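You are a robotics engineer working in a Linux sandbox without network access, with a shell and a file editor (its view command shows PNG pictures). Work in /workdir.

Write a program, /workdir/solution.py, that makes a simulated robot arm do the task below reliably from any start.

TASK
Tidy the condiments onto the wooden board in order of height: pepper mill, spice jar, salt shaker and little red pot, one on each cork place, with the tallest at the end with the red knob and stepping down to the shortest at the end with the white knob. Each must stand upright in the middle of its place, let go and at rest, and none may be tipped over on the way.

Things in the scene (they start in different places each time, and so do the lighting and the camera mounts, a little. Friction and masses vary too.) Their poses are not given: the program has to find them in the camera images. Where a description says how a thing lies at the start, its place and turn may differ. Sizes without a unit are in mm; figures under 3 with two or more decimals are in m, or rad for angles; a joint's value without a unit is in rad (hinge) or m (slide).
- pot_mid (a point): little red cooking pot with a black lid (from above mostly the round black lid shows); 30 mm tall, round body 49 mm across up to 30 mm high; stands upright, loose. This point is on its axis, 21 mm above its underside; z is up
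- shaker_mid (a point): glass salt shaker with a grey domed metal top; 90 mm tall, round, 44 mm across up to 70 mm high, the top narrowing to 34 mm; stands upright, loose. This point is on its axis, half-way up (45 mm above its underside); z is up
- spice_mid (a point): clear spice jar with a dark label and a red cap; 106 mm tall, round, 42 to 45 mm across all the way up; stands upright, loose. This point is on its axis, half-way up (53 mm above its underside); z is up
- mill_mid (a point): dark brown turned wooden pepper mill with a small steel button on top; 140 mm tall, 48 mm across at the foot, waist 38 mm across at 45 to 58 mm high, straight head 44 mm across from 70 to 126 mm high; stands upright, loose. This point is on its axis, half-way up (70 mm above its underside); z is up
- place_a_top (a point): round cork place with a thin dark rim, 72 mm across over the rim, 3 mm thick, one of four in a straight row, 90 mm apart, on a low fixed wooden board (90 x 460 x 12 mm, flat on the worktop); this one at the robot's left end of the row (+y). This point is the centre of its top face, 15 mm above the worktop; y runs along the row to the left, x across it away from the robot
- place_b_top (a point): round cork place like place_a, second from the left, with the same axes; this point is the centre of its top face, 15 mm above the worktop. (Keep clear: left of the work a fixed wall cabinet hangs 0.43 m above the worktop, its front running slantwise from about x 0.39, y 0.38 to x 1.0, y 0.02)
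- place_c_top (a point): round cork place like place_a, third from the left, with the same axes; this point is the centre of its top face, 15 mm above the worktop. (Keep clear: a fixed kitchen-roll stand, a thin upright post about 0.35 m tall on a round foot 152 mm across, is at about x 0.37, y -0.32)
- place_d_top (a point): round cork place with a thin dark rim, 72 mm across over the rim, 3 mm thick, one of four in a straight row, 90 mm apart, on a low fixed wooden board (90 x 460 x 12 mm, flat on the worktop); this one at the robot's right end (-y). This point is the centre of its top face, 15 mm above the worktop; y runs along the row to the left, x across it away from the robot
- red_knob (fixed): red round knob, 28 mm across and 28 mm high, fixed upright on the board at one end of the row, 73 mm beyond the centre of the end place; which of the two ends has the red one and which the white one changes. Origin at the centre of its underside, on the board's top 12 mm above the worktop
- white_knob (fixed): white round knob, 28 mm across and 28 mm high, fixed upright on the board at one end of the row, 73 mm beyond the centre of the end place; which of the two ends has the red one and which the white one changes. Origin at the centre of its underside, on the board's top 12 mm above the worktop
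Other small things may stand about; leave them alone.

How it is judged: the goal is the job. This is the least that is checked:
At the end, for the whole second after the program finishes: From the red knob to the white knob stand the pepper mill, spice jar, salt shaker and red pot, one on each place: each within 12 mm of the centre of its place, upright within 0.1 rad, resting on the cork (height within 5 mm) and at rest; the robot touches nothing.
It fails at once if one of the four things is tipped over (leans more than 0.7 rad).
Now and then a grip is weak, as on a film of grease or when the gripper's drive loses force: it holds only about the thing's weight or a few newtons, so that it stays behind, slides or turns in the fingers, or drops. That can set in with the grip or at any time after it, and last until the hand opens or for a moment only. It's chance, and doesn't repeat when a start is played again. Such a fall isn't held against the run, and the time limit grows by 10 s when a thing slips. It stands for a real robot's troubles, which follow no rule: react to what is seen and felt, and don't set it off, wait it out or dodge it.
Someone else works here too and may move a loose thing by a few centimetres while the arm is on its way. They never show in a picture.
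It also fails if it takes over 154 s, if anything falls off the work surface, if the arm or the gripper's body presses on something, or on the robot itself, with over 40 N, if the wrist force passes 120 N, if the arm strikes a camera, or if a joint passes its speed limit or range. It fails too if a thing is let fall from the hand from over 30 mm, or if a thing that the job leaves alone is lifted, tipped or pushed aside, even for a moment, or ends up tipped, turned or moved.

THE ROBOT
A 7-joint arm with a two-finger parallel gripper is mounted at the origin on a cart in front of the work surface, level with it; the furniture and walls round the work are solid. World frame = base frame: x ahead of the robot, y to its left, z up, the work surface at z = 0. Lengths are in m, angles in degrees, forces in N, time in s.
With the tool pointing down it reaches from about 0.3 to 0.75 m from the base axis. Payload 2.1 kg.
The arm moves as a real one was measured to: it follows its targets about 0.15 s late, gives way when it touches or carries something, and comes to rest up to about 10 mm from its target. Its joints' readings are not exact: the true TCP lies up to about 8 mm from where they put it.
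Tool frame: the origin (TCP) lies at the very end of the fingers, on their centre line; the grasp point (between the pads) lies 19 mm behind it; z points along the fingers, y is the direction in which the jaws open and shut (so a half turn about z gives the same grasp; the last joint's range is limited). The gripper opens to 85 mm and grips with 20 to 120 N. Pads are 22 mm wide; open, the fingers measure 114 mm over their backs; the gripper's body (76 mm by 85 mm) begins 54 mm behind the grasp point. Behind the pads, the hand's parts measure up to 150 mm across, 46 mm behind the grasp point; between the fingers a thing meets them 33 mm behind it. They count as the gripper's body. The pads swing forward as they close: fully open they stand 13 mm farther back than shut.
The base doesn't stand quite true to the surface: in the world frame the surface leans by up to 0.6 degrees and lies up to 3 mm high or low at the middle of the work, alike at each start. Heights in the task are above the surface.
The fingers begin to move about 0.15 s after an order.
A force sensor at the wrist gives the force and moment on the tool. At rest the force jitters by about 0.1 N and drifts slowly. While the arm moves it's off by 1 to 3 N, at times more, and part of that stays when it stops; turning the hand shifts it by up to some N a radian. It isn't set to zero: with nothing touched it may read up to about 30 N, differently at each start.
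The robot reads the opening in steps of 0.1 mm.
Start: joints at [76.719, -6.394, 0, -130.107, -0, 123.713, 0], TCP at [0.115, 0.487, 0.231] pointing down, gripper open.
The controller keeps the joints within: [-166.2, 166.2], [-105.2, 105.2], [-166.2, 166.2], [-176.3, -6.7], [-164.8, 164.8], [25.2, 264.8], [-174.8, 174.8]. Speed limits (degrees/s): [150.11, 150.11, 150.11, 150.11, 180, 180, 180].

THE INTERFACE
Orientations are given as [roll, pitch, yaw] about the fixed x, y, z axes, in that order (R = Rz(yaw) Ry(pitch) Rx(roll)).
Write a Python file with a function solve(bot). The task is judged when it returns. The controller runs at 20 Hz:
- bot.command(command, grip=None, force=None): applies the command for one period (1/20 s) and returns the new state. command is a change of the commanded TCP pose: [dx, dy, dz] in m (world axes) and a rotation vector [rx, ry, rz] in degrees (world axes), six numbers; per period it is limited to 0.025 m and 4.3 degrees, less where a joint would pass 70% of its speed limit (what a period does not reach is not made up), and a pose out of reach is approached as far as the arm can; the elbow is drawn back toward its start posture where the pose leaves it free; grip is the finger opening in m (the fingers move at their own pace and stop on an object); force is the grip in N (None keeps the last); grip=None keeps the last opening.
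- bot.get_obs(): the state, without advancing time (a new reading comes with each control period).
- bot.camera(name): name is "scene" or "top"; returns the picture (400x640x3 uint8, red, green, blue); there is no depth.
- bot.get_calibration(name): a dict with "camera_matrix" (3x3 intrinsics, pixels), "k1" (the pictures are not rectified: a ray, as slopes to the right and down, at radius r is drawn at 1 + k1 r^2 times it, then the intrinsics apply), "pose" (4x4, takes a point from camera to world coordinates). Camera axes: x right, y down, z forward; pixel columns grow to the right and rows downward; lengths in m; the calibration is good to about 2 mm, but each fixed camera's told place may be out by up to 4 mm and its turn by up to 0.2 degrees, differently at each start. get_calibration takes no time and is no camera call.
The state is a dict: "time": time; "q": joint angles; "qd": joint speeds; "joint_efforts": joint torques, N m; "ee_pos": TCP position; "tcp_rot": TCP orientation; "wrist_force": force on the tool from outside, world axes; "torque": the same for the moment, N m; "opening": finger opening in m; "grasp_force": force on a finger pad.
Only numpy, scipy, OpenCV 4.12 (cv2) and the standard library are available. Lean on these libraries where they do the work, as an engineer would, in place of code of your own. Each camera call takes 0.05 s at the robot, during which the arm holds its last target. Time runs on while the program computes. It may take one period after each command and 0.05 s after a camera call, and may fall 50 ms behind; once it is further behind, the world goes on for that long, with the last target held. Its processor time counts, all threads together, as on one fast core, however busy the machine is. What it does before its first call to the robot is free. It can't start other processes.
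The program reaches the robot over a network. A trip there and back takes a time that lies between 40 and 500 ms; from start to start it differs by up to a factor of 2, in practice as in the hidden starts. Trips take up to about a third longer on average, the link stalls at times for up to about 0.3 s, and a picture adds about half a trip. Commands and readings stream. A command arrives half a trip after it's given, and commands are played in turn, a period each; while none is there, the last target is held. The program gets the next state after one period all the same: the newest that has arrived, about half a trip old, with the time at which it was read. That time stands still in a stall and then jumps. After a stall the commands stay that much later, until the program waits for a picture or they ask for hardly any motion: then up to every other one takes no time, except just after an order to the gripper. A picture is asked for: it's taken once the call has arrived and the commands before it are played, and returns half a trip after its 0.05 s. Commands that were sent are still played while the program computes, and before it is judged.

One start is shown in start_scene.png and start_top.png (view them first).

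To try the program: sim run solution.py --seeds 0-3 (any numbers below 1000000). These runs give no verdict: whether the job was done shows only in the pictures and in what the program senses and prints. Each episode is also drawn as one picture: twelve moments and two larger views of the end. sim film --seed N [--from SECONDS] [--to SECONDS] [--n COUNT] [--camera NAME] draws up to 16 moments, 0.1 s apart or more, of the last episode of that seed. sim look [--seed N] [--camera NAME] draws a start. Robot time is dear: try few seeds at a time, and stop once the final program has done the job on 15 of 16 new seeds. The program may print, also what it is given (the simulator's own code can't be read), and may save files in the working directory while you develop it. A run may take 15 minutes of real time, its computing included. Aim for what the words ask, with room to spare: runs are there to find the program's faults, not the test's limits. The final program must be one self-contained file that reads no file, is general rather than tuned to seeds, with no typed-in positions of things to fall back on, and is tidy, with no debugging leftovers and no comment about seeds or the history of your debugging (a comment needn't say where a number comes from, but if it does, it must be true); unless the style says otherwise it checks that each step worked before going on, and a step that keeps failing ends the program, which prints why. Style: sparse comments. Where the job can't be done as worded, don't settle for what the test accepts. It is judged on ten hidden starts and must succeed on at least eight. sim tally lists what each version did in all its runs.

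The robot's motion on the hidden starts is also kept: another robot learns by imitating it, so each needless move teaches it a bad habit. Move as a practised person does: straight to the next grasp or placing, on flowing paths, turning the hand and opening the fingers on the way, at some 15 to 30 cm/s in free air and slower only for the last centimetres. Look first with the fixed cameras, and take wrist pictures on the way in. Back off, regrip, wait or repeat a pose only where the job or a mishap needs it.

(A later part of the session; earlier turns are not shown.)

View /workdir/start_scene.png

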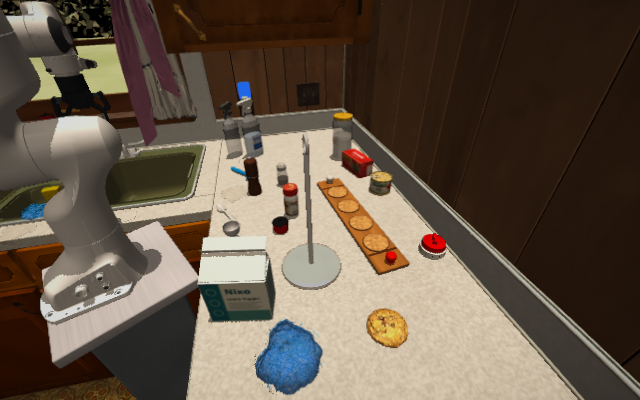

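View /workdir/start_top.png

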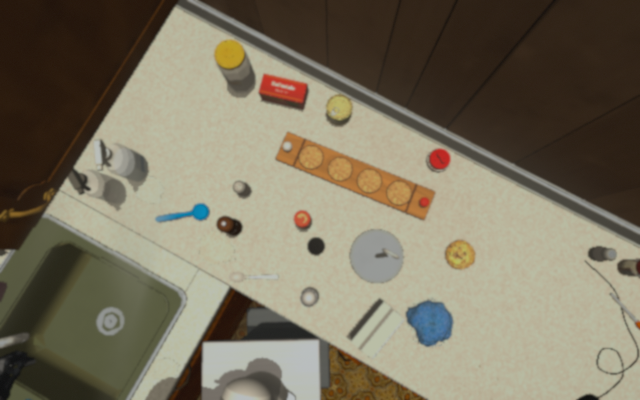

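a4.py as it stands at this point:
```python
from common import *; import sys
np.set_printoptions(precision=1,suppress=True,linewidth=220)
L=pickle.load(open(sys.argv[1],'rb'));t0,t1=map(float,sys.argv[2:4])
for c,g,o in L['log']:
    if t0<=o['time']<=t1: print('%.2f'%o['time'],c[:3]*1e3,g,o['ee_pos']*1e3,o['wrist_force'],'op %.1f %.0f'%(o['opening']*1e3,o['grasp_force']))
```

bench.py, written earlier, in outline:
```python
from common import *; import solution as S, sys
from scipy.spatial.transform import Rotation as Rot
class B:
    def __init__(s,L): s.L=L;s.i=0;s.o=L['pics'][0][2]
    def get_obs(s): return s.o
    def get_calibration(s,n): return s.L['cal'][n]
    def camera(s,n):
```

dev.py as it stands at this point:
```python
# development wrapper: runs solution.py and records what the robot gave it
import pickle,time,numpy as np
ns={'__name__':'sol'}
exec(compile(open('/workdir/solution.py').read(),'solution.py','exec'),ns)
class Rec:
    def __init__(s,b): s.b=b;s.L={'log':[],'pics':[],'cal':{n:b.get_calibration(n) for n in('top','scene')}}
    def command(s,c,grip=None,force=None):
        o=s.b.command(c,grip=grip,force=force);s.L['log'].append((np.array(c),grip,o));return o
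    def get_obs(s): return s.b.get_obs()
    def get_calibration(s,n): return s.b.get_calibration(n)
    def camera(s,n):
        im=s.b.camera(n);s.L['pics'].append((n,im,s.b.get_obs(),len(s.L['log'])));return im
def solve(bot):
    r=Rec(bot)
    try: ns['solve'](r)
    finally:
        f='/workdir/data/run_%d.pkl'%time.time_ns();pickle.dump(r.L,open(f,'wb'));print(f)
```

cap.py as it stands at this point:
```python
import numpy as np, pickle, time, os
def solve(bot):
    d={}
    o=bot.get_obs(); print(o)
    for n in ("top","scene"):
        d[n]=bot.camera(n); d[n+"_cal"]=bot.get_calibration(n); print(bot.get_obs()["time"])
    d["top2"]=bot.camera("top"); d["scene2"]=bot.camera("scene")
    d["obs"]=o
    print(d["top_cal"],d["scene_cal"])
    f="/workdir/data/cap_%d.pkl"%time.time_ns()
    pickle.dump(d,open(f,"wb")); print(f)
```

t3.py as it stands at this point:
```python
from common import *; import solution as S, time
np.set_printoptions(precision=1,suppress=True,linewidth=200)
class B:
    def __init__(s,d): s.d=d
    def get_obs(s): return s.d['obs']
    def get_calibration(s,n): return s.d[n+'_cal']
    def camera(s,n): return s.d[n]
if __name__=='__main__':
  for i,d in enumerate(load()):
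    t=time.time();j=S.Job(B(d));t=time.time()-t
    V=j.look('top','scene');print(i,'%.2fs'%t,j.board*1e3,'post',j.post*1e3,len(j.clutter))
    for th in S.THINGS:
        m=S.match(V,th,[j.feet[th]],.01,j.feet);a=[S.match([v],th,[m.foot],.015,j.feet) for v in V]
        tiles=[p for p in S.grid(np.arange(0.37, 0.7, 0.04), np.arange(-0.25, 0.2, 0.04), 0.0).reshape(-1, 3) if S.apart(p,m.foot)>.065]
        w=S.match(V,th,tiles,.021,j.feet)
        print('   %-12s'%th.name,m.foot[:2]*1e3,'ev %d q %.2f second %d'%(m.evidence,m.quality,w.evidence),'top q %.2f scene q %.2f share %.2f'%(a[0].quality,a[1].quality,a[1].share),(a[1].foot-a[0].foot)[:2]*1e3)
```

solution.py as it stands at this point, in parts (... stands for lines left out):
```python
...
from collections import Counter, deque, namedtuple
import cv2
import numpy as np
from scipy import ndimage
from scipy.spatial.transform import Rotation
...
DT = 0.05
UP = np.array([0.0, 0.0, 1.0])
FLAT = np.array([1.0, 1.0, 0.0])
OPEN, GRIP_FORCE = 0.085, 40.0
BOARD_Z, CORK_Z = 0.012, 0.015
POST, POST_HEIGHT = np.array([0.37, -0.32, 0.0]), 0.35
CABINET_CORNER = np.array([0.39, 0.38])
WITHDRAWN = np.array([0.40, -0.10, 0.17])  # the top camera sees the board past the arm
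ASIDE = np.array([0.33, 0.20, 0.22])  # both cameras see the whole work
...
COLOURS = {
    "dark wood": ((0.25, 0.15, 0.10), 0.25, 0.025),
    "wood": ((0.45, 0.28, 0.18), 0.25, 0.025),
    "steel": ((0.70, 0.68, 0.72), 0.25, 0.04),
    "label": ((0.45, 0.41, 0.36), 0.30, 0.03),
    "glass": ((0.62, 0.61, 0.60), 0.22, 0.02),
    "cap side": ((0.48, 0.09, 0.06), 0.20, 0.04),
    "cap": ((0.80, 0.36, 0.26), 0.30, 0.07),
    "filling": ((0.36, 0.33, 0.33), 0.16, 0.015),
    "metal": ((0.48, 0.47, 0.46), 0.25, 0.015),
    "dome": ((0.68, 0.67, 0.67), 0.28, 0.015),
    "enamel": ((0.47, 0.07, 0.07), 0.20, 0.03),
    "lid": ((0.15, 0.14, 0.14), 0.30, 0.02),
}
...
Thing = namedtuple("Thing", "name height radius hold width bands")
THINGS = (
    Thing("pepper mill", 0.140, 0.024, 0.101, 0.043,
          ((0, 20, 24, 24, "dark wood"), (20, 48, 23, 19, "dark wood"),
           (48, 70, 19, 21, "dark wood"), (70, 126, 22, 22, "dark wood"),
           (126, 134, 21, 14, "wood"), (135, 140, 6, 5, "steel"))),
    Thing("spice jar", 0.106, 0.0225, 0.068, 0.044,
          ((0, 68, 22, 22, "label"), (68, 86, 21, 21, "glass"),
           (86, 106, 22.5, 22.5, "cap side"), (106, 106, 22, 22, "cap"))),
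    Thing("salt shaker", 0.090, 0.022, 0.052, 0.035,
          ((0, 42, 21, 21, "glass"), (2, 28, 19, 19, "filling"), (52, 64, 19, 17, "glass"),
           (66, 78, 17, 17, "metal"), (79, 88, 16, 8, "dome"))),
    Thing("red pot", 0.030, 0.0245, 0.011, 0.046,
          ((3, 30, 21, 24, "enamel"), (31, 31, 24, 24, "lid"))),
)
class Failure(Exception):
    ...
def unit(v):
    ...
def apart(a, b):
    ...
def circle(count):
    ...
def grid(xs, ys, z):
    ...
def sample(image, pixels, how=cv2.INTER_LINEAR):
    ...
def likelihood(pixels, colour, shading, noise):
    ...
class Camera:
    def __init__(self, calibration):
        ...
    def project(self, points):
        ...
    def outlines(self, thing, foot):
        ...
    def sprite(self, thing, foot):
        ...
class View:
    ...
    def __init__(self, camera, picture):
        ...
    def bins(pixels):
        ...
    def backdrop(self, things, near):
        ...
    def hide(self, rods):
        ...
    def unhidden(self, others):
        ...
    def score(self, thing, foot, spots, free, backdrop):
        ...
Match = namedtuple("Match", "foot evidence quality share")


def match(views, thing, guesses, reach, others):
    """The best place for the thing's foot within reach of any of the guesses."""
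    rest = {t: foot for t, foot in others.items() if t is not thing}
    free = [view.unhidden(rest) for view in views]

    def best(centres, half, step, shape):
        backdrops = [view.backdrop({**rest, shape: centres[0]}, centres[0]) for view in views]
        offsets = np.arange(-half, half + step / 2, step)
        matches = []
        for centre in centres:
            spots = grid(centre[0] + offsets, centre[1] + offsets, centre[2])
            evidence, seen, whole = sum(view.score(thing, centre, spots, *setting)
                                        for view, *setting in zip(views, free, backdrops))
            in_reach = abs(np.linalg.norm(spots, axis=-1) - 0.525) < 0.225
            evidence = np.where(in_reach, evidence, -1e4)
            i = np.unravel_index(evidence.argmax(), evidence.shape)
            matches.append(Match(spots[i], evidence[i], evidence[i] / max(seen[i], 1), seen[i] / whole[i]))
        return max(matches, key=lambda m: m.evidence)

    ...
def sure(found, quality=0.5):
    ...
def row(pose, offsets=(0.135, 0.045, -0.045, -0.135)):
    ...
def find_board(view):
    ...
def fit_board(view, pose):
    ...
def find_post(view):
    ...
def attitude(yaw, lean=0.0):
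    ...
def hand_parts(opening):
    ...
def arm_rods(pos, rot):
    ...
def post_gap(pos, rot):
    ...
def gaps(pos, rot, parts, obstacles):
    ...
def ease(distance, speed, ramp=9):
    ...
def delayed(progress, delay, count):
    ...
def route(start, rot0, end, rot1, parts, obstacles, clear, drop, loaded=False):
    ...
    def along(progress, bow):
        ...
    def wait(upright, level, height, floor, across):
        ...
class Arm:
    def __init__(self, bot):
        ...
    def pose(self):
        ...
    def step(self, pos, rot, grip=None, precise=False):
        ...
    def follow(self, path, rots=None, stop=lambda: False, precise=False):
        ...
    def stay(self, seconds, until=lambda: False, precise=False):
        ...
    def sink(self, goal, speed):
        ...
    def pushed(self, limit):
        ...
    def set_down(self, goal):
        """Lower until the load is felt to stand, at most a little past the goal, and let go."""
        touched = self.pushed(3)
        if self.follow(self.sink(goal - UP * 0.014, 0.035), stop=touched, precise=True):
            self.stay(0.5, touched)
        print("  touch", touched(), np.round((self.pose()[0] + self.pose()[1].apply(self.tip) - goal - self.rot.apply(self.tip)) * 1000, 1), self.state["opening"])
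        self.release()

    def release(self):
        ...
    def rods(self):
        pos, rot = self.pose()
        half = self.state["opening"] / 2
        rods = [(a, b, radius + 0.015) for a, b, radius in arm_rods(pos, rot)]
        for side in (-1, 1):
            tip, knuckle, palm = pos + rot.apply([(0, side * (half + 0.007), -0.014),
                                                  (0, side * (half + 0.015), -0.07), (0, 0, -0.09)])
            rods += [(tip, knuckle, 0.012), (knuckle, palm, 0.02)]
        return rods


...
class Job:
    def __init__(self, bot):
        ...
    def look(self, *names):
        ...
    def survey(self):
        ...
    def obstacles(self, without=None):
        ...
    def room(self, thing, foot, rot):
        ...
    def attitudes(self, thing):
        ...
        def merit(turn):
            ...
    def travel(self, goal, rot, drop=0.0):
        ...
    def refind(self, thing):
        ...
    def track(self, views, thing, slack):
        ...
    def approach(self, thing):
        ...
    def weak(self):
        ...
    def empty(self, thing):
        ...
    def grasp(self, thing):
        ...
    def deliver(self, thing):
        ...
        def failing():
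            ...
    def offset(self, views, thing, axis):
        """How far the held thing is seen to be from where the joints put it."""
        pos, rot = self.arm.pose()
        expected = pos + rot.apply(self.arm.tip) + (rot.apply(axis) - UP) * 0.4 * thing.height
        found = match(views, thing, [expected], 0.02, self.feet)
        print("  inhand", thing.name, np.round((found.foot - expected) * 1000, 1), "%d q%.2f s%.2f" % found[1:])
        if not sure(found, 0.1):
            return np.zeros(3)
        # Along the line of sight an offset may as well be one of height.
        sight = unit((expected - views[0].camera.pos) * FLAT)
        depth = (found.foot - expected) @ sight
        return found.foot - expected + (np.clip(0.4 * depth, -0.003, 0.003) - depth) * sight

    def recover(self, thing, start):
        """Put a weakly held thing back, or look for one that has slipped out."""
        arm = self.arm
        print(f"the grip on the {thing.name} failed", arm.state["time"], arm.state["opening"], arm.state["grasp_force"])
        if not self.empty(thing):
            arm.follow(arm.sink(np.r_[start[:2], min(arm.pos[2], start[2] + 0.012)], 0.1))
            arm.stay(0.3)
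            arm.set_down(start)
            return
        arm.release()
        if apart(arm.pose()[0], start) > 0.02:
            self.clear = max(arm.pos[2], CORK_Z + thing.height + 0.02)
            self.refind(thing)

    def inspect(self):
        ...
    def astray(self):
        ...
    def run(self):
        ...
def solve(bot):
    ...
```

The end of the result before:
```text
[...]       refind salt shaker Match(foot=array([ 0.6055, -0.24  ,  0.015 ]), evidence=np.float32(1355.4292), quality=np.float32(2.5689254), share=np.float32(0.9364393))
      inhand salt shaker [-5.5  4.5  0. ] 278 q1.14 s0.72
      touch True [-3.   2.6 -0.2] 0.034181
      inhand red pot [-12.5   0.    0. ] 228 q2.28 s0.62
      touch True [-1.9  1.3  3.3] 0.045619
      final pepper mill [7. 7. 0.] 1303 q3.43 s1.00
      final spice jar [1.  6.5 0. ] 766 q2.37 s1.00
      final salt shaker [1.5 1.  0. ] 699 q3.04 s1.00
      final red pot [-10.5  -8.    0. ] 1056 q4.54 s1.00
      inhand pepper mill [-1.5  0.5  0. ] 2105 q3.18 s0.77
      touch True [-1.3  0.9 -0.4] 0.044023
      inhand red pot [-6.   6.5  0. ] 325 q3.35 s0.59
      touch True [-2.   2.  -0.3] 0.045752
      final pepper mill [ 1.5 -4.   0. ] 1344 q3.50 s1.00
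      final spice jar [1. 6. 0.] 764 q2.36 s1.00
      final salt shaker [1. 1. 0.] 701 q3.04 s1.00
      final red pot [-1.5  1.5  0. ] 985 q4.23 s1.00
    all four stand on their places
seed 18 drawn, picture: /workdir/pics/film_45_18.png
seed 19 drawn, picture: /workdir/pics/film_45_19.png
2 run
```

```bash
cd /workdir; f=$(ls data/fault_* | head -1); python3 a4.py $f 32.5 34.0 | head -40; cat > a9.py <<'E'
from bench import *
# TCP minus commanded pose (radial, tangential) and tilt through each set-down
for f in sorted(glob.glob('data/run_*'))[:8]:
    L=pickle.load(open(f,'rb'));lg=L['log'];P=L['pics'];p0=P[0][2]['ee_pos'];cmd=p0+np.cumsum([c[:3] for c,_,_ in lg],0)
    R=RR(P[0][2]);Rs=[]
    for c,_,_ in lg: R=Rot.from_rotvec(c[3:],degrees=True)*R;Rs.append(R)
    for n,(_,_,o,i) in enumerate([p for p in P[2:] if p[0]=='scene']):
        k=next(k for k in range(i,len(lg)) if lg[k][1] is not None);k+= 8 if o['opening']>.06 else 0
        r=S.unit(cmd[i]*S.FLAT);t=np.cross(S.UP,r);M=np.array([r,t])
        if n in(0,1,3,4): print(n,'cmd move',M@(cmd[k]-cmd[i-1])*1e3,'e look',M@(o['ee_pos']-cmd[i-1])*1e3,'e end',M@(lg[k][2]['ee_pos']-cmd[k])*1e3,'tilt',M@(RR(o)*Rs[i].inv()).as_rotvec(degrees=True),M@(RR(lg[k][2])*Rs[k].inv()).as_rotvec(degrees=True),k-i)
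E
python3 a9.py | sort -s -k1,1
```

```text
32.52 [ 0.2 -0.1 -0.5] 0.06 [ 612.5 -241.8   94.3] [-3.1 -8.   7.4] op 33.5 39
32.58 [ 0.  -0.  -0.1] 0.06 [ 613.4 -241.3   90.8] [-2.9 -7.8  7.2] op 34.0 26
32.62 [0. 0. 0.] 0.06 [ 614.3 -241.1   87.7] [-3.1 -7.7  8.1] op 40.6 0
32.68 [-0.5  0.2  1.2] 0.085 [ 615.5 -241.2   85.2] [-3.1 -7.9  7.3] op 49.2 0
32.73 [0. 0. 0.] None [ 616.2 -241.5   84. ] [-3.  -8.1  7.6] op 55.3 0
32.78 [-0.2  0.1  0.4] None [ 617.2 -241.9   83.5] [-2.9 -7.8  7.7] op 59.9 0
32.83 [-0.8  0.4  1.7] None [ 617.9 -242.1   83.8] [-3.1 -7.7  7.9] op 60.0 0
32.88 [-2.   1.2  3.9] None [ 618.5 -242.3   84.4] [-2.9 -7.9  8.2] op 61.4 0
32.93 [-3.8  2.6  6.5] None [ 619.1 -242.6   84.9] [-2.8 -7.5  8.1] op 68.1 0
32.98 [-4.7  4.   8.7] None [ 619.4 -242.7   85.2] [-2.8 -7.3  7.8] op 73.9 0
33.02 [-3.1  4.7 10. ] None [ 619.7 -242.8   85.5] [-3.1 -7.7  7.6] op 80.5 0
33.08 [-4.3  6.5 10.3] None [ 620.  -242.6   86.2] [-2.9 -7.8  7.4] op 84.9 0
33.12 [-5.5  8.3 10.3] None [ 620.  -242.2   87.4] [-2.9 -7.8  6.5] op 85.0 0
33.18 [-6.4  9.7 10.3] None [ 619.7 -240.2   92.9] [-2.7 -8.3  6.3] op 85.0 0
33.23 [-7.  10.6 10.3] None [ 619.2 -237.2  100.3] [-2.  -8.8  6.1] op 85.0 0
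33.28 [-7.3 11.1 10.3] None [ 618.  -232.3  110.3] [-1.9 -9.   6.3] op 85.0 0
33.33 [-7.4 11.2 10.3] None [ 615.6 -225.2  122.1] [-2.2 -9.5  5.9] op 85.0 0
33.38 [-7.4 11.2 10.3] None [ 612.5 -217.8  132.6] [-1.3 -9.6  7.4] op 85.0 0
33.42 [-7.4 11.2 10. ] None [ 607.4 -207.1  145.4] [-1.  -8.3  6.8] op 85.0 0
33.48 [-7.4 11.2  8.7] None [ 599.9 -192.9  160. ] [-1.8 -9.6  8.5] op 85.0 0
33.53 [-7.4 11.2  6.5] None [ 592.5 -179.7  171.8] [-2.1 -7.9  8.2] op 85.0 0
33.58 [-7.4 11.2  3.9] None [ 585.9 -168.5  181.2] [-2.8 -7.8  7.6] op 85.0 0
33.62 [-7.4 11.2  1.7] None [ 578.9 -157.7  190.1] [-2.7 -8.1  9.4] op 85.0 0
33.67 [-7.4 11.2  0.4] None [ 569.  -143.   201.7] [-3.  -8.7  9.2] op 85.0 0
33.73 [-7.4 11.2  0. ] None [ 558.9 -129.1  211.4] [-3.1 -7.4  8.5] op 85.0 0
33.77 [-7.4 11.2  0. ] None [ 551.6 -119.5  216.6] [-3.5 -7.2  8.6] op 85.0 0
33.83 [-7.4 11.2  0. ] None [ 541.3 -106.4  221.1] [-1.8 -6.7  9.4] op 85.0 0
33.88 [-7.4 11.2  0. ] None [533.7 -97.1 222.1] [-2.9 -7.2  9.2] op 85.0 0
33.93 [-7.4 11.2  0. ] None [522.7 -83.9 221.5] [-2.2 -7.8  8.9] op 85.0 0
33.98 [-7.4 11.2  0. ] None [513.3 -72.6 219.9] [-3.8 -8.9  8.4] op 85.0 0
0 cmd move [-0.   1.3] e look [-4.8 -1.2] e end [-6.7 -0.6] tilt [-1.2  1. ] [-0.6  1. ] 24
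0 cmd move [ 6.5 17.6] e look [-4.5 -3. ] e end [-3.7 -3. ] tilt [-1.3  0.6] [-0.8  0.9] 38
0 cmd move [ 0.4 -0.1] e look [-5.5 -0.1] e end [-6.1 -0. ] tilt [-0.7  1. ] [-0.6  0.9] 24
0 cmd move [-0.1  0.8] e look [-5.7 -1.6] e end [-5.8 -0.7] tilt [-0.7  0.9] [-0.6  0.9] 24
0 cmd move [-16.6 -27.2] e look [-5.3 -1.5] e end [-6.7  0.7] tilt [-1.2  1.1] [-0.2  0.9] 39
0 cmd move [-0.7  2. ] e look [-4.8 -2.7] e end [-5.1 -1. ] tilt [-1.4  0.8] [-0.4  0.8] 24
0 cmd move [-0.8  2.3] e look [-4.4 -2.5] e end [-5.1 -2.3] tilt [-1.2  0.9] [-1.1  0.7] 24
0 cmd move [22.4  0.5] e look [-5.6 -1.3] e end [-5.3 -1.2] tilt [-0.9  1. ] [-0.8  1. ] 38
1 cmd move [ 3.9 -6. ] e look [-3.7 -0.4] e end [-4.4  4.4] tilt [-0.7 -0.2] [0.3 0.4] 17
1 cmd move [ 3.6 -2.2] e look [-4.  -0.8] e end [-4.4  1.3] tilt [-0.8 -0.3] [-0.3  0.3] 16
1 cmd move [4.6 1.2] e look [-4.6 -2. ] e end [-6.8 -0.5] tilt [-0.8  1.1] [-0.4  1.1] 15
1 cmd move [-0.  -2.8] e look [-2.6 -1.4] e end [-3.2  2.6] tilt [-0.9 -0.4] [0.1 0.4] 16
1 cmd move [ 2.2 -1.2] e look [-4.  -0.9] e end [-6.1  2.9] tilt [-0.8 -0.2] [0.1 0.7] 17
1 cmd move [ 5.4 -3.3] e look [-5.4 -0.7] e end [-7.7  3. ] tilt [-0.8  0.1] [0.  0.9] 17
1 cmd move [ 3.4 -5.9] e look [-4.  -0.1] e end [-4.7  4.7] tilt [-0.6 -0.2] [0.4 0.4] 17
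1 cmd move [-2.7 -0.1] e look [-1.1 -1.1] e end [-1.5  2.4] tilt [-0.8 -0.8] [0.1 0.2] 17
3 cmd move [ 0.6 -6. ] e look [-2.5  4.3] e end [-1.3  4.7] tilt [ 0.5 -0.6] [0.5 0.1] 17
3 cmd move [ 3.4 -1.4] e look [-4.2 -1.4] e end [-6.2  0.2] tilt [-1.1 -0.1] [-0.7  0.9] 19
3 cmd move [ 4.  -5.3] e look [-2.6  1.9] e end [-2.6  2.2] tilt [ 0.1 -0.4] [0.1 0.3] 17
3 cmd move [ 1.4 -6.4] e look [-3.3  4.8] e end [-3.3  5.9] tilt [ 1.  -0.3] [0.9 0.5] 17
3 cmd move [ 4.1 -0.4] e look [-4.3 -1.4] e end [-3.9 -0.6] tilt [-1. -0.] [-0.7  0.5] 17
3 cmd move [2.8 2.3] e look [-2.6 -1.7] e end [-2.5 -2.3] tilt [-1.2 -0.6] [-1.2  0. ] 15
3 cmd move [ 5.3 -0.1] e look [-5.  -1.2] e end [-4.4 -1.1] tilt [-1.   0.1] [-0.9  0.5] 17
3 cmd move [-0.5 -0.5] e look [-2.4 -1.8] e end [-5.8  0.2] tilt [-1.1 -0.2] [-0.6  0.9] 18
4 cmd move [ 0.5 -1.6] e look [-5.2  1.6] e end [-5.1  1.8] tilt [0.5 1.1] [0.8 1. ] 24
4 cmd move [ 0.9 -4.2] e look [-5.3  2.4] e end [-5.1  4.4] tilt [0.9 1.3] [0.8 1. ] 24
4 cmd move [ 1.1 -3.4] e look [-5.2  4. ] e end [-5.4  2.1] tilt [0.6 1.3] [0.1 1.1] 24
4 cmd move [ 0.6 -3.2] e look [-4.7  3.8] e end [-5.1  2.5] tilt [0.7 1.2] [0.4 1. ] 24
4 cmd move [-0.3 -1.3] e look [-5.1  1.2] e end [-5.   1.2] tilt [0.3 1.2] [0.7 1.1] 24
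4 cmd move [ 0.6 -1. ] e look [-6.   0.4] e end [-4.7  1.3] tilt [0.1 1. ] [0.7 0.9] 24
4 cmd move [ 0.8 -3.2] e look [-5.2  3.2] e end [-5.1  2.5] tilt [0.8 1.3] [0.9 1. ] 24
4 cmd move [ 0.9 -2.5] e look [-5.2  3.7] e end [-5.   1.8] tilt [0.6 1.3] [0.1 1. ] 24
```

```bash
cd /workdir; f=$(ls data/fault_* | tail -1); python3 a4.py $f 32.6 33.9; python3 - <<'E'
s=open('solution.py').read()
def rep(a,b):
    global s
    assert s.count(a)==1,(a,s.count(a)); s=s.replace(a,b)
rep('''        touched = self.pushed(3)
''','''        pos, rot = self.pose()
        miss = goal + self.rot.apply(self.tip) - pos - rot.apply(self.tip)
        # The base joint sticks, so a small sideways correction is given some extra.
        sideways = unit(np.cross(UP, pos))
        self.trim = self.trim + np.clip(miss @ sideways, -0.003, 0.003) * sideways
        touched = self.pushed(3)
''')
rep("np.clip(0.4 * depth, -0.003, 0.003)","np.clip(0.5 * depth, -0.004, 0.004)")
rep('''            arm.follow(arm.sink(np.r_[start[:2], min(arm.pos[2], start[2] + 0.012)], 0.1))
            arm.stay(0.3)
            arm.set_down(start)
            return
''','''            arm.follow(arm.sink(start - UP * 0.002, 0.08), stop=arm.pushed(8), precise=True)
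            arm.stay(0.2)
            return arm.release()
''')
open('solution.py','w').write(s)
E
mv data/run_* old/; sim run dev.py --seeds 19-26 | grep -vE "drawn|printed|pkl" | tee r3.txt | grep -vE "inhand|touch True|final"; python3 bench.py | grep -E "^[a-z]|err|final [la]"; grep touch r3.txt | head -32
```

```text
32.62 [0. 0. 0.] None [ 466.4 -172.4   12.1] [-3.9 -6.9  0.6] op 52.4 0
32.68 [0. 0. 0.] None [ 466.9 -172.6   12.7] [-3.6 -7.3  1. ] op 45.8 41
32.73 [0. 0. 0.] None [ 467.6 -172.8   13.1] [-3.4 -7.   0.1] op 45.8 41
32.78 [-0.2  0.1  0.4] None [ 467.6 -172.8   13.1] [-3.9 -6.8 -0.1] op 45.8 41
32.83 [-0.7  0.4  1.7] None [ 467.6 -172.7   13. ] [-4.  -6.6  0. ] op 45.8 41
32.88 [-1.5  1.5  4. ] None [ 467.6 -172.7   13. ] [-4.1 -6.9  1.8] op 45.8 40
32.93 [-2.2  3.2  6.6] None [ 467.6 -172.8   13. ] [-4.2 -6.9  0.2] op 46.7 18
32.98 [-2.8  5.5  8.9] None [ 467.6 -172.7   13. ] [-4.  -6.7 -0.1] op 46.8 14
33.03 [-0.1 -0.6 -0.2] None [ 467.6 -172.6   13. ] [-4.1 -6.9  0.1] op 46.8 13
33.08 [-0.2 -1.9 -0.8] None [ 467.6 -172.6   13. ] [-4.1 -6.8 -0. ] op 46.8 13
33.13 [-0.  -2.6 -1.6] None [ 467.7 -172.5   13. ] [-4.1 -6.9  0.1] op 46.8 13
33.18 [ 0.4 -2.1 -2.2] None [ 467.8 -172.3   13. ] [-4.4 -7.  -0.5] op 46.8 13
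33.23 [ 0.8 -0.9 -2.2] None [ 468.5 -171.6   13.8] [-4.5 -7.3 -1. ] op 46.8 13
33.28 [ 0.7 -0.3 -1.6] None [ 470.  -170.2   16.2] [-3.1 -7.4 -0.5] op 46.8 10
33.33 [ 0.3 -0.1 -0.8] None [ 471.4 -168.5   19.8] [-3.7 -6.8 -0.2] op 46.8 9
33.38 [ 0.1 -0.  -0.2] None [ 472.1 -167.5   23.2] [-3.4 -6.3  0.7] op 46.8 9
33.43 [0. 0. 0.] None [ 471.7 -167.6   25.6] [-3.9 -6.7  0.9] op 46.7 11
33.48 [0. 0. 0.] None [ 470.7 -168.4   26.5] [-4.1 -6.3  0.5] op 46.6 13
33.53 [0. 0. 0.] None [ 469.3 -169.5   26. ] [-3.7 -6.7 -0.4] op 46.6 13
33.58 [0. 0. 0.] None [ 467.7 -170.5   25.3] [-4.1 -6.6 -0.5] op 46.6 13
33.63 [0. 0. 0.] None [ 466.6 -171.2   24.8] [-4.2 -7.  -0.3] op 46.6 13
33.68 [0. 0. 0.] None [ 466.  -171.5   24.4] [-3.8 -6.9 -0.3] op 46.6 13
33.73 [-0.1 -0.1 -0.1] None [ 465.9 -171.5   24.1] [-3.9 -6.6 -0. ] op 46.6 13
33.78 [ 0.  -0.1 -0.3] None [ 465.8 -171.4   24.1] [-3.8 -6.8 -0. ] op 46.6 13
33.83 [ 0.2 -0.1 -0.7] None [ 465.9 -171.4   24.1] [-3.8 -6.8  0.1] op 46.6 13
33.88 [ 0.4 -0.2 -1.1] None [ 465.9 -171.5   24.1] [-3.9 -6.8  0.1] op 46.6 13
seed 19: ran (33.96 s, 0.44 s of it while the program computed)
  peaks (forces smoothed over 0.04 s; joint_speed as a share of its limit): {'wrist_N': 9.55, 'joint_speed': 0.4}
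    all four stand on their places
seed 20: ran (2.18 s, 0.37 s of it while the program computed)
  peaks (forces smoothed over 0.04 s; joint_speed as a share of its limit): {'wrist_N': 0.04, 'joint_speed': 0.0}
    stopped: the pepper mill is not to be seen
seed 21: ran (33.52 s, 0.38 s of it while the program computed)
  peaks (forces smoothed over 0.04 s; joint_speed as a share of its limit): {'wrist_N': 9.56, 'joint_speed': 0.38}
    all four stand on their places
seed 22: ran (34.28 s, 0.8 s of it while the program computed)
  peaks (forces smoothed over 0.04 s; joint_speed as a share of its limit): {'wrist_N': 7.57, 'joint_speed': 0.42}
    all four stand on their places
seed 23: ran (36.18 s, 0.52 s of it while the program computed)
  peaks (forces smoothed over 0.04 s; joint_speed as a share of its limit): {'wrist_N': 8.95, 'joint_speed': 0.41}; upsets: ['mill was moved 27 mm at 3.4 s']
      track pepper mill ['[ 5. -4.] 309 q0.69 s0.68', '[22. 17.] 1704 q4.83 s0.57']
    the pepper mill has moved
      track salt shaker ['[-5. -5.] 0 q0.02 s0.05', '[-63.  26.] 83 q0.68 s0.41']
    all four stand on their places
seed 24: ran (32.56 s, 0.42 s of it while the program computed)
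  peaks (forces smoothed over 0.04 s; joint_speed as a share of its limit): {'wrist_N': 6.86, 'joint_speed': 0.41}; upsets: ['mill was moved 35 mm at 2.8 s']
      track pepper mill ['[-5.  5.] -574 q-1.05 s1.00', '[-31. -15.] 1964 q3.35 s1.00']
    the pepper mill has moved
    all four stand on their places
seed 25: ran (34.29 s, 0.41 s of it while the program computed)
  peaks (forces smoothed over 0.04 s; joint_speed as a share of its limit): {'wrist_N': 7.96, 'joint_speed': 0.38}
    all four stand on their places
seed 26: ran (33.28 s, 0.74 s of it while the program computed)
  peaks (forces smoothed over 0.04 s; joint_speed as a share of its limit): {'wrist_N': 7.42, 'joint_speed': 0.4}
    all four stand on their places
8 run
      touch True [-1.   6.4  0.1] 0.042959000000000004
      touch True [-2.   3.1  1.2] 0.043757000000000004
      touch True [-2.9  1.4  0.5] 0.034048
      touch True [-2.2 -0.3  0.8] 0.045619
      touch True [-3.   2.   2.6] 0.042693
      touch True [-4.3  2.6 -0.1] 0.043757000000000004
      touch True [-3.3  3.9  0.6] 0.033782
      touch True [-4.6  3.6  1.1] 0.045752
      touch True [-0.5  5.3 -1. ] 0.043757000000000004
      touch True [-3.1 -0.6  1.3] 0.043624
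      touch True [-2.1  0.4  2.2] 0.034048
      touch True [-3.6  1.5  2.6] 0.045486000000000006
      touch True [0.6 4.6 1.9] 0.042826
      touch True [-2.9  4.5  0.2] 0.043757000000000004
      touch True [-3.   2.6  1.3] 0.033915
      touch True [-4.1  1.5 -1.8] 0.045752
      touch True [-5.   2.3  2.5] 0.043225
      touch True [-4.5  3.1  0.6] 0.043624
      touch True [-2.7  1.8  1.4] 0.03325
      touch True [-3.4  1.9  2.1] 0.045752
      touch True [-1.5  5.1 -0.8] 0.043358
      touch True [-3.   3.3  0.1] 0.043757000000000004
      touch True [-3.8 -1.2  2.4] 0.033516000000000004
      touch True [-2.3 -0.1  2.7] 0.045752
      touch True [-1.1  2.7  2.2] 0.043225
      touch True [-4.   3.9 -0.4] 0.043757000000000004
      touch True [-2.   1.4  0.8] 0.033516000000000004
      touch True [-1.6  2.1  6. ] 0.045486000000000006
Traceback (most recent call last):
  File "/workdir/bench.py", line 31, in <module>
    for f,j,t,V,o,held,ot,fin,hov in cases():
                                     ~~~~~^^
  File "/workdir/bench.py", line 13, in cases
    L=pickle.load(open(f,'rb'));b=B(L);j=S.Job(b);P=L['pics'];lg=L['log']
                                         ~~~~~^^^
  File "/workdir/solution.py", line 466, in __init__
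    self.survey()
    ~~~~~~~~~~~^^
  File "/workdir/solution.py", line 501, in survey
    raise Failure(f"the {thing.name} is not to be seen")
solution.Failure: the pepper mill is not to be seen
```

```bash
cd /workdir; grep -h final r3.txt | sort -s -k2,3 | cut -c1-45; cat > a10.py <<'E'
from bench import *
for f in sorted(glob.glob('data/run_*')):
    L=pickle.load(open(f,'rb'))
    if len(L['pics'])==2:
        import shutil;shutil.move(f,'data/bad20.pkl')
L=pickle.load(open('data/bad20.pkl','rb'));P=L['pics']
cv2.imwrite('pics/z.png',np.hstack([cv2.resize(P[0][1][90:310,170:470,::-1],None,fx=3,fy=3),cv2.resize(P[1][1][100:320,170:470,::-1],None,fx=3,fy=3)]))
m0=S.match
def m(v,t,g,r,o):
    x=m0(v,t,g,r,o);print(t.name,r,x.foot*1e3,x[1:]);return x
S.match=m;S.Job(B(L))
E
python3 a10.py
```

View /workdir/pics/z.png

```text
      final pepper mill [5.5 4.5 0. ] 1359 q3
      final pepper mill [0.5 1.5 0. ] 449 q1.
      final pepper mill [4.  0.5 0. ] 1333 q3
      final pepper mill [4.5 5.  0. ] 1051 q2
      final pepper mill [ 1.  -1.5  0. ] 1319
      final pepper mill [ 2.  -1.5  0. ] 579 
      final pepper mill [4.5 0.5 0. ] 1228 q3
      final red pot [-1.5  2.   0. ] 1008 q4.
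      final red pot [-1.5  5.5  0. ] 1024 q4.
      final red pot [2. 2. 0.] 968 q4.20 s1.0
      final red pot [-0.5  1.   0. ] 967 q4.1
      final red pot [1.  1.5 0. ] 996 q4.01 s
      final red pot [-2.  1.  0.] 933 q3.98 s
      final red pot [5.5 3.5 0. ] 1025 q4.21 
      final salt shaker [-1.  1.  0.] 705 q3.
      final salt shaker [-1.  2.  0.] 440 q2.
      final salt shaker [ 4.5 -4.   0. ] 349 
      final salt shaker [-1.5  0.5  0. ] 189 
      final salt shaker [ 1.  -4.5  0. ] 259 
      final salt shaker [-2. -4.  0.] 336 q1.
      final salt shaker [-4.  -1.5  0. ] 322 
      final spice jar [1. 7. 0.] 776 q2.40 s1
      final spice jar [-2.5  1.5  0. ] 589 q1
      final spice jar [-0.5 -1.   0. ] 626 q1
      final spice jar [1.5 5.  0. ] 726 q2.18
      final spice jar [0. 2. 0.] 553 q1.69 s1
      final spice jar [2. 3. 0.] 614 q1.85 s1
      final spice jar [0.5 3.  0. ] 689 q2.07
pepper mill 0.051 [435.5  27.    0. ] (np.float32(2565.752), np.float32(2.8300035), np.float32(1.0))
spice jar 0.051 [435.   27.5   0. ] (np.float32(1.9341593), np.float32(0.2239429), np.float32(0.011180377))
red pot 0.051 [529.   64.5   0. ] (np.float32(1450.8674), np.float32(3.7672637), np.float32(1.0))
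salt shaker 0.051 [436.5  24.    0. ] (np.float32(5.513854), np.float32(2.5938609), np.float32(0.004003734))
pepper mill 0.01 [435.5  27.    0. ] (np.float32(217.16562), np.float32(2.0818753), np.float32(0.115182884))
Traceback (most recent call last):
  File "/workdir/a10.py", line 11, in <module>
    S.match=m;S.Job(B(L))
              ~~~~~^^^^^^
  File "/workdir/solution.py", line 466, in __init__
    self.survey()
    ~~~~~~~~~~~^^
  File "/workdir/solution.py", line 501, in survey
    raise Failure(f"the {thing.name} is not to be seen")
solution.Failure: the pepper mill is not to be seen
```

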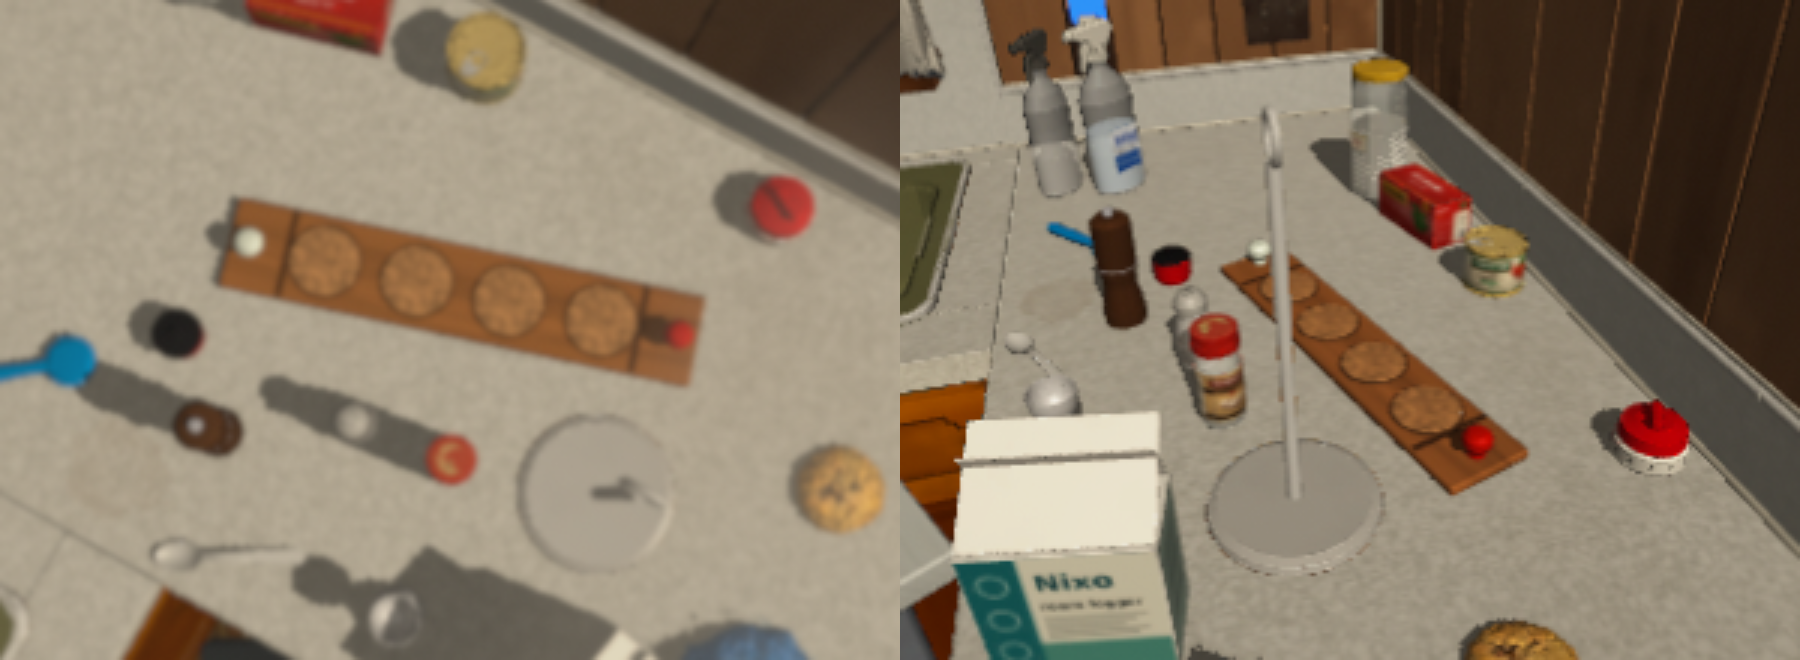

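```bash
cd /workdir; sim run cap.py --seeds 100-139 | grep -c pkl; python3 - <<'E'
import pickle
L=pickle.load(open('data/bad20.pkl','rb'));P=L['pics']
pickle.dump({'top':P[0][1],'scene':P[1][1],'top_cal':L['cal']['top'],'scene_cal':L['cal']['scene'],'obs':P[0][2]},open('data/cap_9.pkl','wb'))
s=open('solution.py').read()
def rep(a,b):
    global s
    assert s.count(a)==1,(a,s.count(a)); s=s.replace(a,b)
a=s.index('    def best(centres');b=s.index('def sure(')
s=s[:a]+'''    def best(centre, half, step, backdrops):
        offsets = np.arange(-half, half + step / 2, step)
        spots = grid(centre[0] + offsets, centre[1] + offsets, centre[2])
        evidence, seen, whole = sum(view.score(thing, centre, spots, *setting)
                                    for view, *setting in zip(views, free, backdrops))
        possible = abs(np.linalg.norm(spots, axis=-1) - 0.525) < 0.225
        for foot in rest.values():
            possible &= apart(spots, foot) > 0.04
        evidence = np.where(possible, evidence, -1e4)
        i = np.unravel_index(evidence.argmax(), evidence.shape)
        return Match(spots[i], evidence[i], evidence[i] / max(seen[i], 1), seen[i] / whole[i])

    def without(shape, foot):
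        return [view.backdrop({**rest, shape: foot}, foot) for view in views]

    if reach > 0.02:
        # Wherever it stands, the thing itself must not be learnt as backdrop.
        wide = 1000 * (reach + thing.radius / 2)
        backdrops = without(thing._replace(bands=((0, 1000 * thing.height, wide, wide, None),)), guesses[0])
        rough = sorted((best(guess, reach, 0.003, backdrops) for guess in guesses), key=lambda m: -m.evidence)
        guesses, reach = [m.foot for m in rough[:5]], 0.01
    return max((best(guess, reach, 0.0005, without(thing, guess)) for guess in guesses), key=lambda m: m.evidence)


'''+s[b:]
open('solution.py','w').write(s)
E
cat > t7.py <<'E'
from t3 import *
from collections import defaultdict
col=defaultdict(list);Q=defaultdict(list);bad=[]
S.sure=lambda *a:True
for i,d in enumerate(load()):
    try: j=S.Job(B(d))
    except S.Failure as e: print(i,e);continue
    V=j.look('top','scene')
    for th in S.THINGS:
        m=S.match(V,th,[j.feet[th]],.005,j.feet);a=[S.match([v],th,[m.foot],.015,j.feet) for v in V]
        tiles=S.grid(np.arange(0.37, 0.7, 0.1), np.arange(-0.25, 0.2, 0.1), 0.0).reshape(-1, 3)
        w=S.match(V,th,tiles,.051,{**j.feet,th._replace(name='g'):m.foot})
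        dd=S.apart(a[1].foot,a[0].foot)*1e3 if a[1].share>.3 else 0
        Q[th.name].append((m.quality,a[0].quality,a[1].quality if a[1].share>.3 else 2,m.evidence-w.evidence,dd))
        if m.quality<1.2 or m.evidence-w.evidence<400 or dd>9: print(i,th.name,m.foot*1e3,'ev %d q %.2f second %d'%(m.evidence,m.quality,w.evidence),'top q %.2f scene q %.2f share %.2f d %.1f'%(a[0].quality,a[1].quality,a[1].share,dd));bad.append(i)
        for n,v in zip('ts',V):
            c,cov=v.camera.sprite(th,m.foot);fr=v.unhidden({a:b for a,b in j.feet.items() if a is not th})
            for k,w in cov.items():
                sl=np.s_[c[1]:c[1]+w.shape[0],c[0]:c[0]+w.shape[1]];ok=(cv2.erode(w,np.ones((2,2)))>.9)&(fr[sl]>0)
                if ok.sum()>6: col[th.name,k,n].append(np.median(v.image[sl][ok],0))
np.set_printoptions(precision=2)
for k,q in Q.items(): print(k,'min',np.min(q,0),'median',np.median(q,0),'max d',np.max(q,0)[-1])
for k in sorted(col):
    c=np.array(col[k]);o=c[c.sum(1).argsort()];print(k,len(c),'lo',o[1],'med',np.median(c,0),'hi',o[-3],o[-1])
E
python3 t7.py
```

```text
40
14 salt shaker [ 427.5 -178.     0. ] ev 1111 q 1.97 second 214 top q 1.19 scene q 2.42 share 0.91 d 9.4
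25 the board is not to be seen
30 the board is not to be seen
36 spice jar [534.5  30.    0. ] ev 421 q 1.07 second -534 top q 1.59 scene q 0.02 share 0.35 d 2.2
36 salt shaker [567.5  69.    0. ] ev 169 q 0.90 second 69 top q 0.92 scene q 2.63 share 0.02 d 0.0
41 salt shaker [420.  -74.5   0. ] ev 667 q 1.96 second 162 top q 0.79 scene q 3.95 share 0.39 d 16.2
52 salt shaker [581.5  36.    0. ] ev 21 q 0.06 second -98 top q 0.41 scene q 0.23 share 0.04 d 0.0
53 salt shaker [ 389. -189.    0.] ev 149 q 0.29 second -57 top q 0.12 scene q 0.42 share 0.78 d 4.0
54 salt shaker [472. -96.   0.] ev 511 q 1.35 second 109 top q 1.06 scene q 1.81 share 0.53 d 9.7
60 spice jar [ 403. -191.    0.] ev 313 q 0.50 second -507 top q 1.86 scene q -0.31 share 0.64 d 1.0
60 salt shaker [ 426.5 -124.5    0. ] ev 185 q 0.55 second 38 top q 0.28 scene q 1.31 share 0.43 d 16.6
pepper mill min [   2.77    1.43    2.43 2352.87    0.5 ] median [   3.72    3.19    4.14 3914.17    2.06] max d 6.041522986797268
spice jar min [  0.5    0.99  -0.31 820.87   0.  ] median [   2.24    1.85    2.58 2147.79    1.58] max d 5.09901951359279
salt shaker min [  0.06   0.12   0.42 100.38   0.  ] median [   2.8     2.28    3.25 1520.88    2.83] max d 16.620770138594676
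red pot min [   3.54    3.49    1.9  1289.23    0.  ] median [   4.74    5.16    4.13 2121.      2.24] max d 5.147815070493477
('pepper mill', 'dark wood', 's') 59 lo [0.11 0.06 0.03] med [0.21 0.1  0.06] hi [0.36 0.3  0.27] [0.38 0.36 0.34]
('pepper mill', 'dark wood', 't') 55 lo [0.22 0.17 0.15] med [0.37 0.33 0.32] hi [0.52 0.46 0.43] [0.68 0.65 0.64]
('pepper mill', 'steel', 't') 17 lo [0.78 0.77 0.8 ] med [0.86 0.86 0.91] hi [0.89 0.88 0.99] [0.91 0.94 0.99]
('pepper mill', 'wood', 's') 58 lo [0.29 0.15 0.1 ] med [0.4  0.21 0.11] hi [0.48 0.33 0.27] [0.52 0.35 0.28]
('pepper mill', 'wood', 't') 59 lo [0.44 0.28 0.19] med [0.51 0.32 0.22] hi [0.57 0.46 0.41] [0.62 0.51 0.46]
('red pot', 'enamel', 's') 56 lo [0.34 0.01 0.02] med [0.46 0.01 0.03] hi [0.68 0.27 0.26] [0.97 0.23 0.24]
('red pot', 'lid', 's') 56 lo [0.08 0.08 0.08] med [0.09 0.08 0.09] hi [0.29 0.28 0.27] [0.42 0.41 0.4 ]
('red pot', 'lid', 't') 59 lo [0.17 0.16 0.18] med [0.19 0.18 0.2 ] hi [0.38 0.37 0.37] [0.4 0.4 0.4]
('salt shaker', 'dome', 's') 54 lo [0.59 0.59 0.59] med [0.81 0.81 0.81] hi [0.91 0.91 0.92] [1.04 1.04 1.07]
('salt shaker', 'dome', 't') 59 lo [0.64 0.64 0.64] med [0.84 0.84 0.85] hi [0.86 0.87 0.88] [0.91 0.87 0.85]
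('salt shaker', 'filling', 's') 58 lo [0.25 0.24 0.24] med [0.36 0.34 0.33] hi [0.53 0.51 0.5 ] [0.56 0.54 0.54]
('salt shaker', 'filling', 't') 24 lo [0.43 0.39 0.37] med [0.45 0.45 0.45] hi [0.58 0.57 0.58] [0.84 0.84 0.85]
('salt shaker', 'glass', 's') 58 lo [0.46 0.52 0.61] med [0.72 0.72 0.72] hi [0.88 0.88 0.9 ] [0.89 0.88 0.9 ]
('salt shaker', 'metal', 's') 51 lo [0.3 0.3 0.3] med [0.42 0.41 0.41] hi [0.56 0.56 0.57] [0.68 0.68 0.68]
('spice jar', 'cap', 's') 58 lo [0.94 0.3  0.2 ] med [0.95 0.38 0.26] hi [0.95 0.45 0.34] [0.96 0.5  0.35]
('spice jar', 'cap', 't') 59 lo [0.95 0.46 0.36] med [1.01 0.5  0.38] hi [1.05 0.56 0.45] [1.02 0.58 0.48]
('spice jar', 'cap side', 's') 56 lo [0.32 0.04 0.03] med [0.43 0.06 0.04] hi [0.61 0.26 0.24] [0.63 0.27 0.26]
('spice jar', 'glass', 's') 55 lo [0.46 0.46 0.46] med [0.61 0.61 0.62] hi [0.94 0.94 0.96] [1.06 1.08 1.09]
('spice jar', 'label', 's') 59 lo [0.28 0.23 0.17] med [0.45 0.41 0.37] hi [0.68 0.63 0.59] [0.83 0.8  0.78]
('spice jar', 'label', 't') 41 lo [0.39 0.35 0.33] med [0.53 0.51 0.49] hi [0.68 0.66 0.65] [0.74 0.7  0.66]
```

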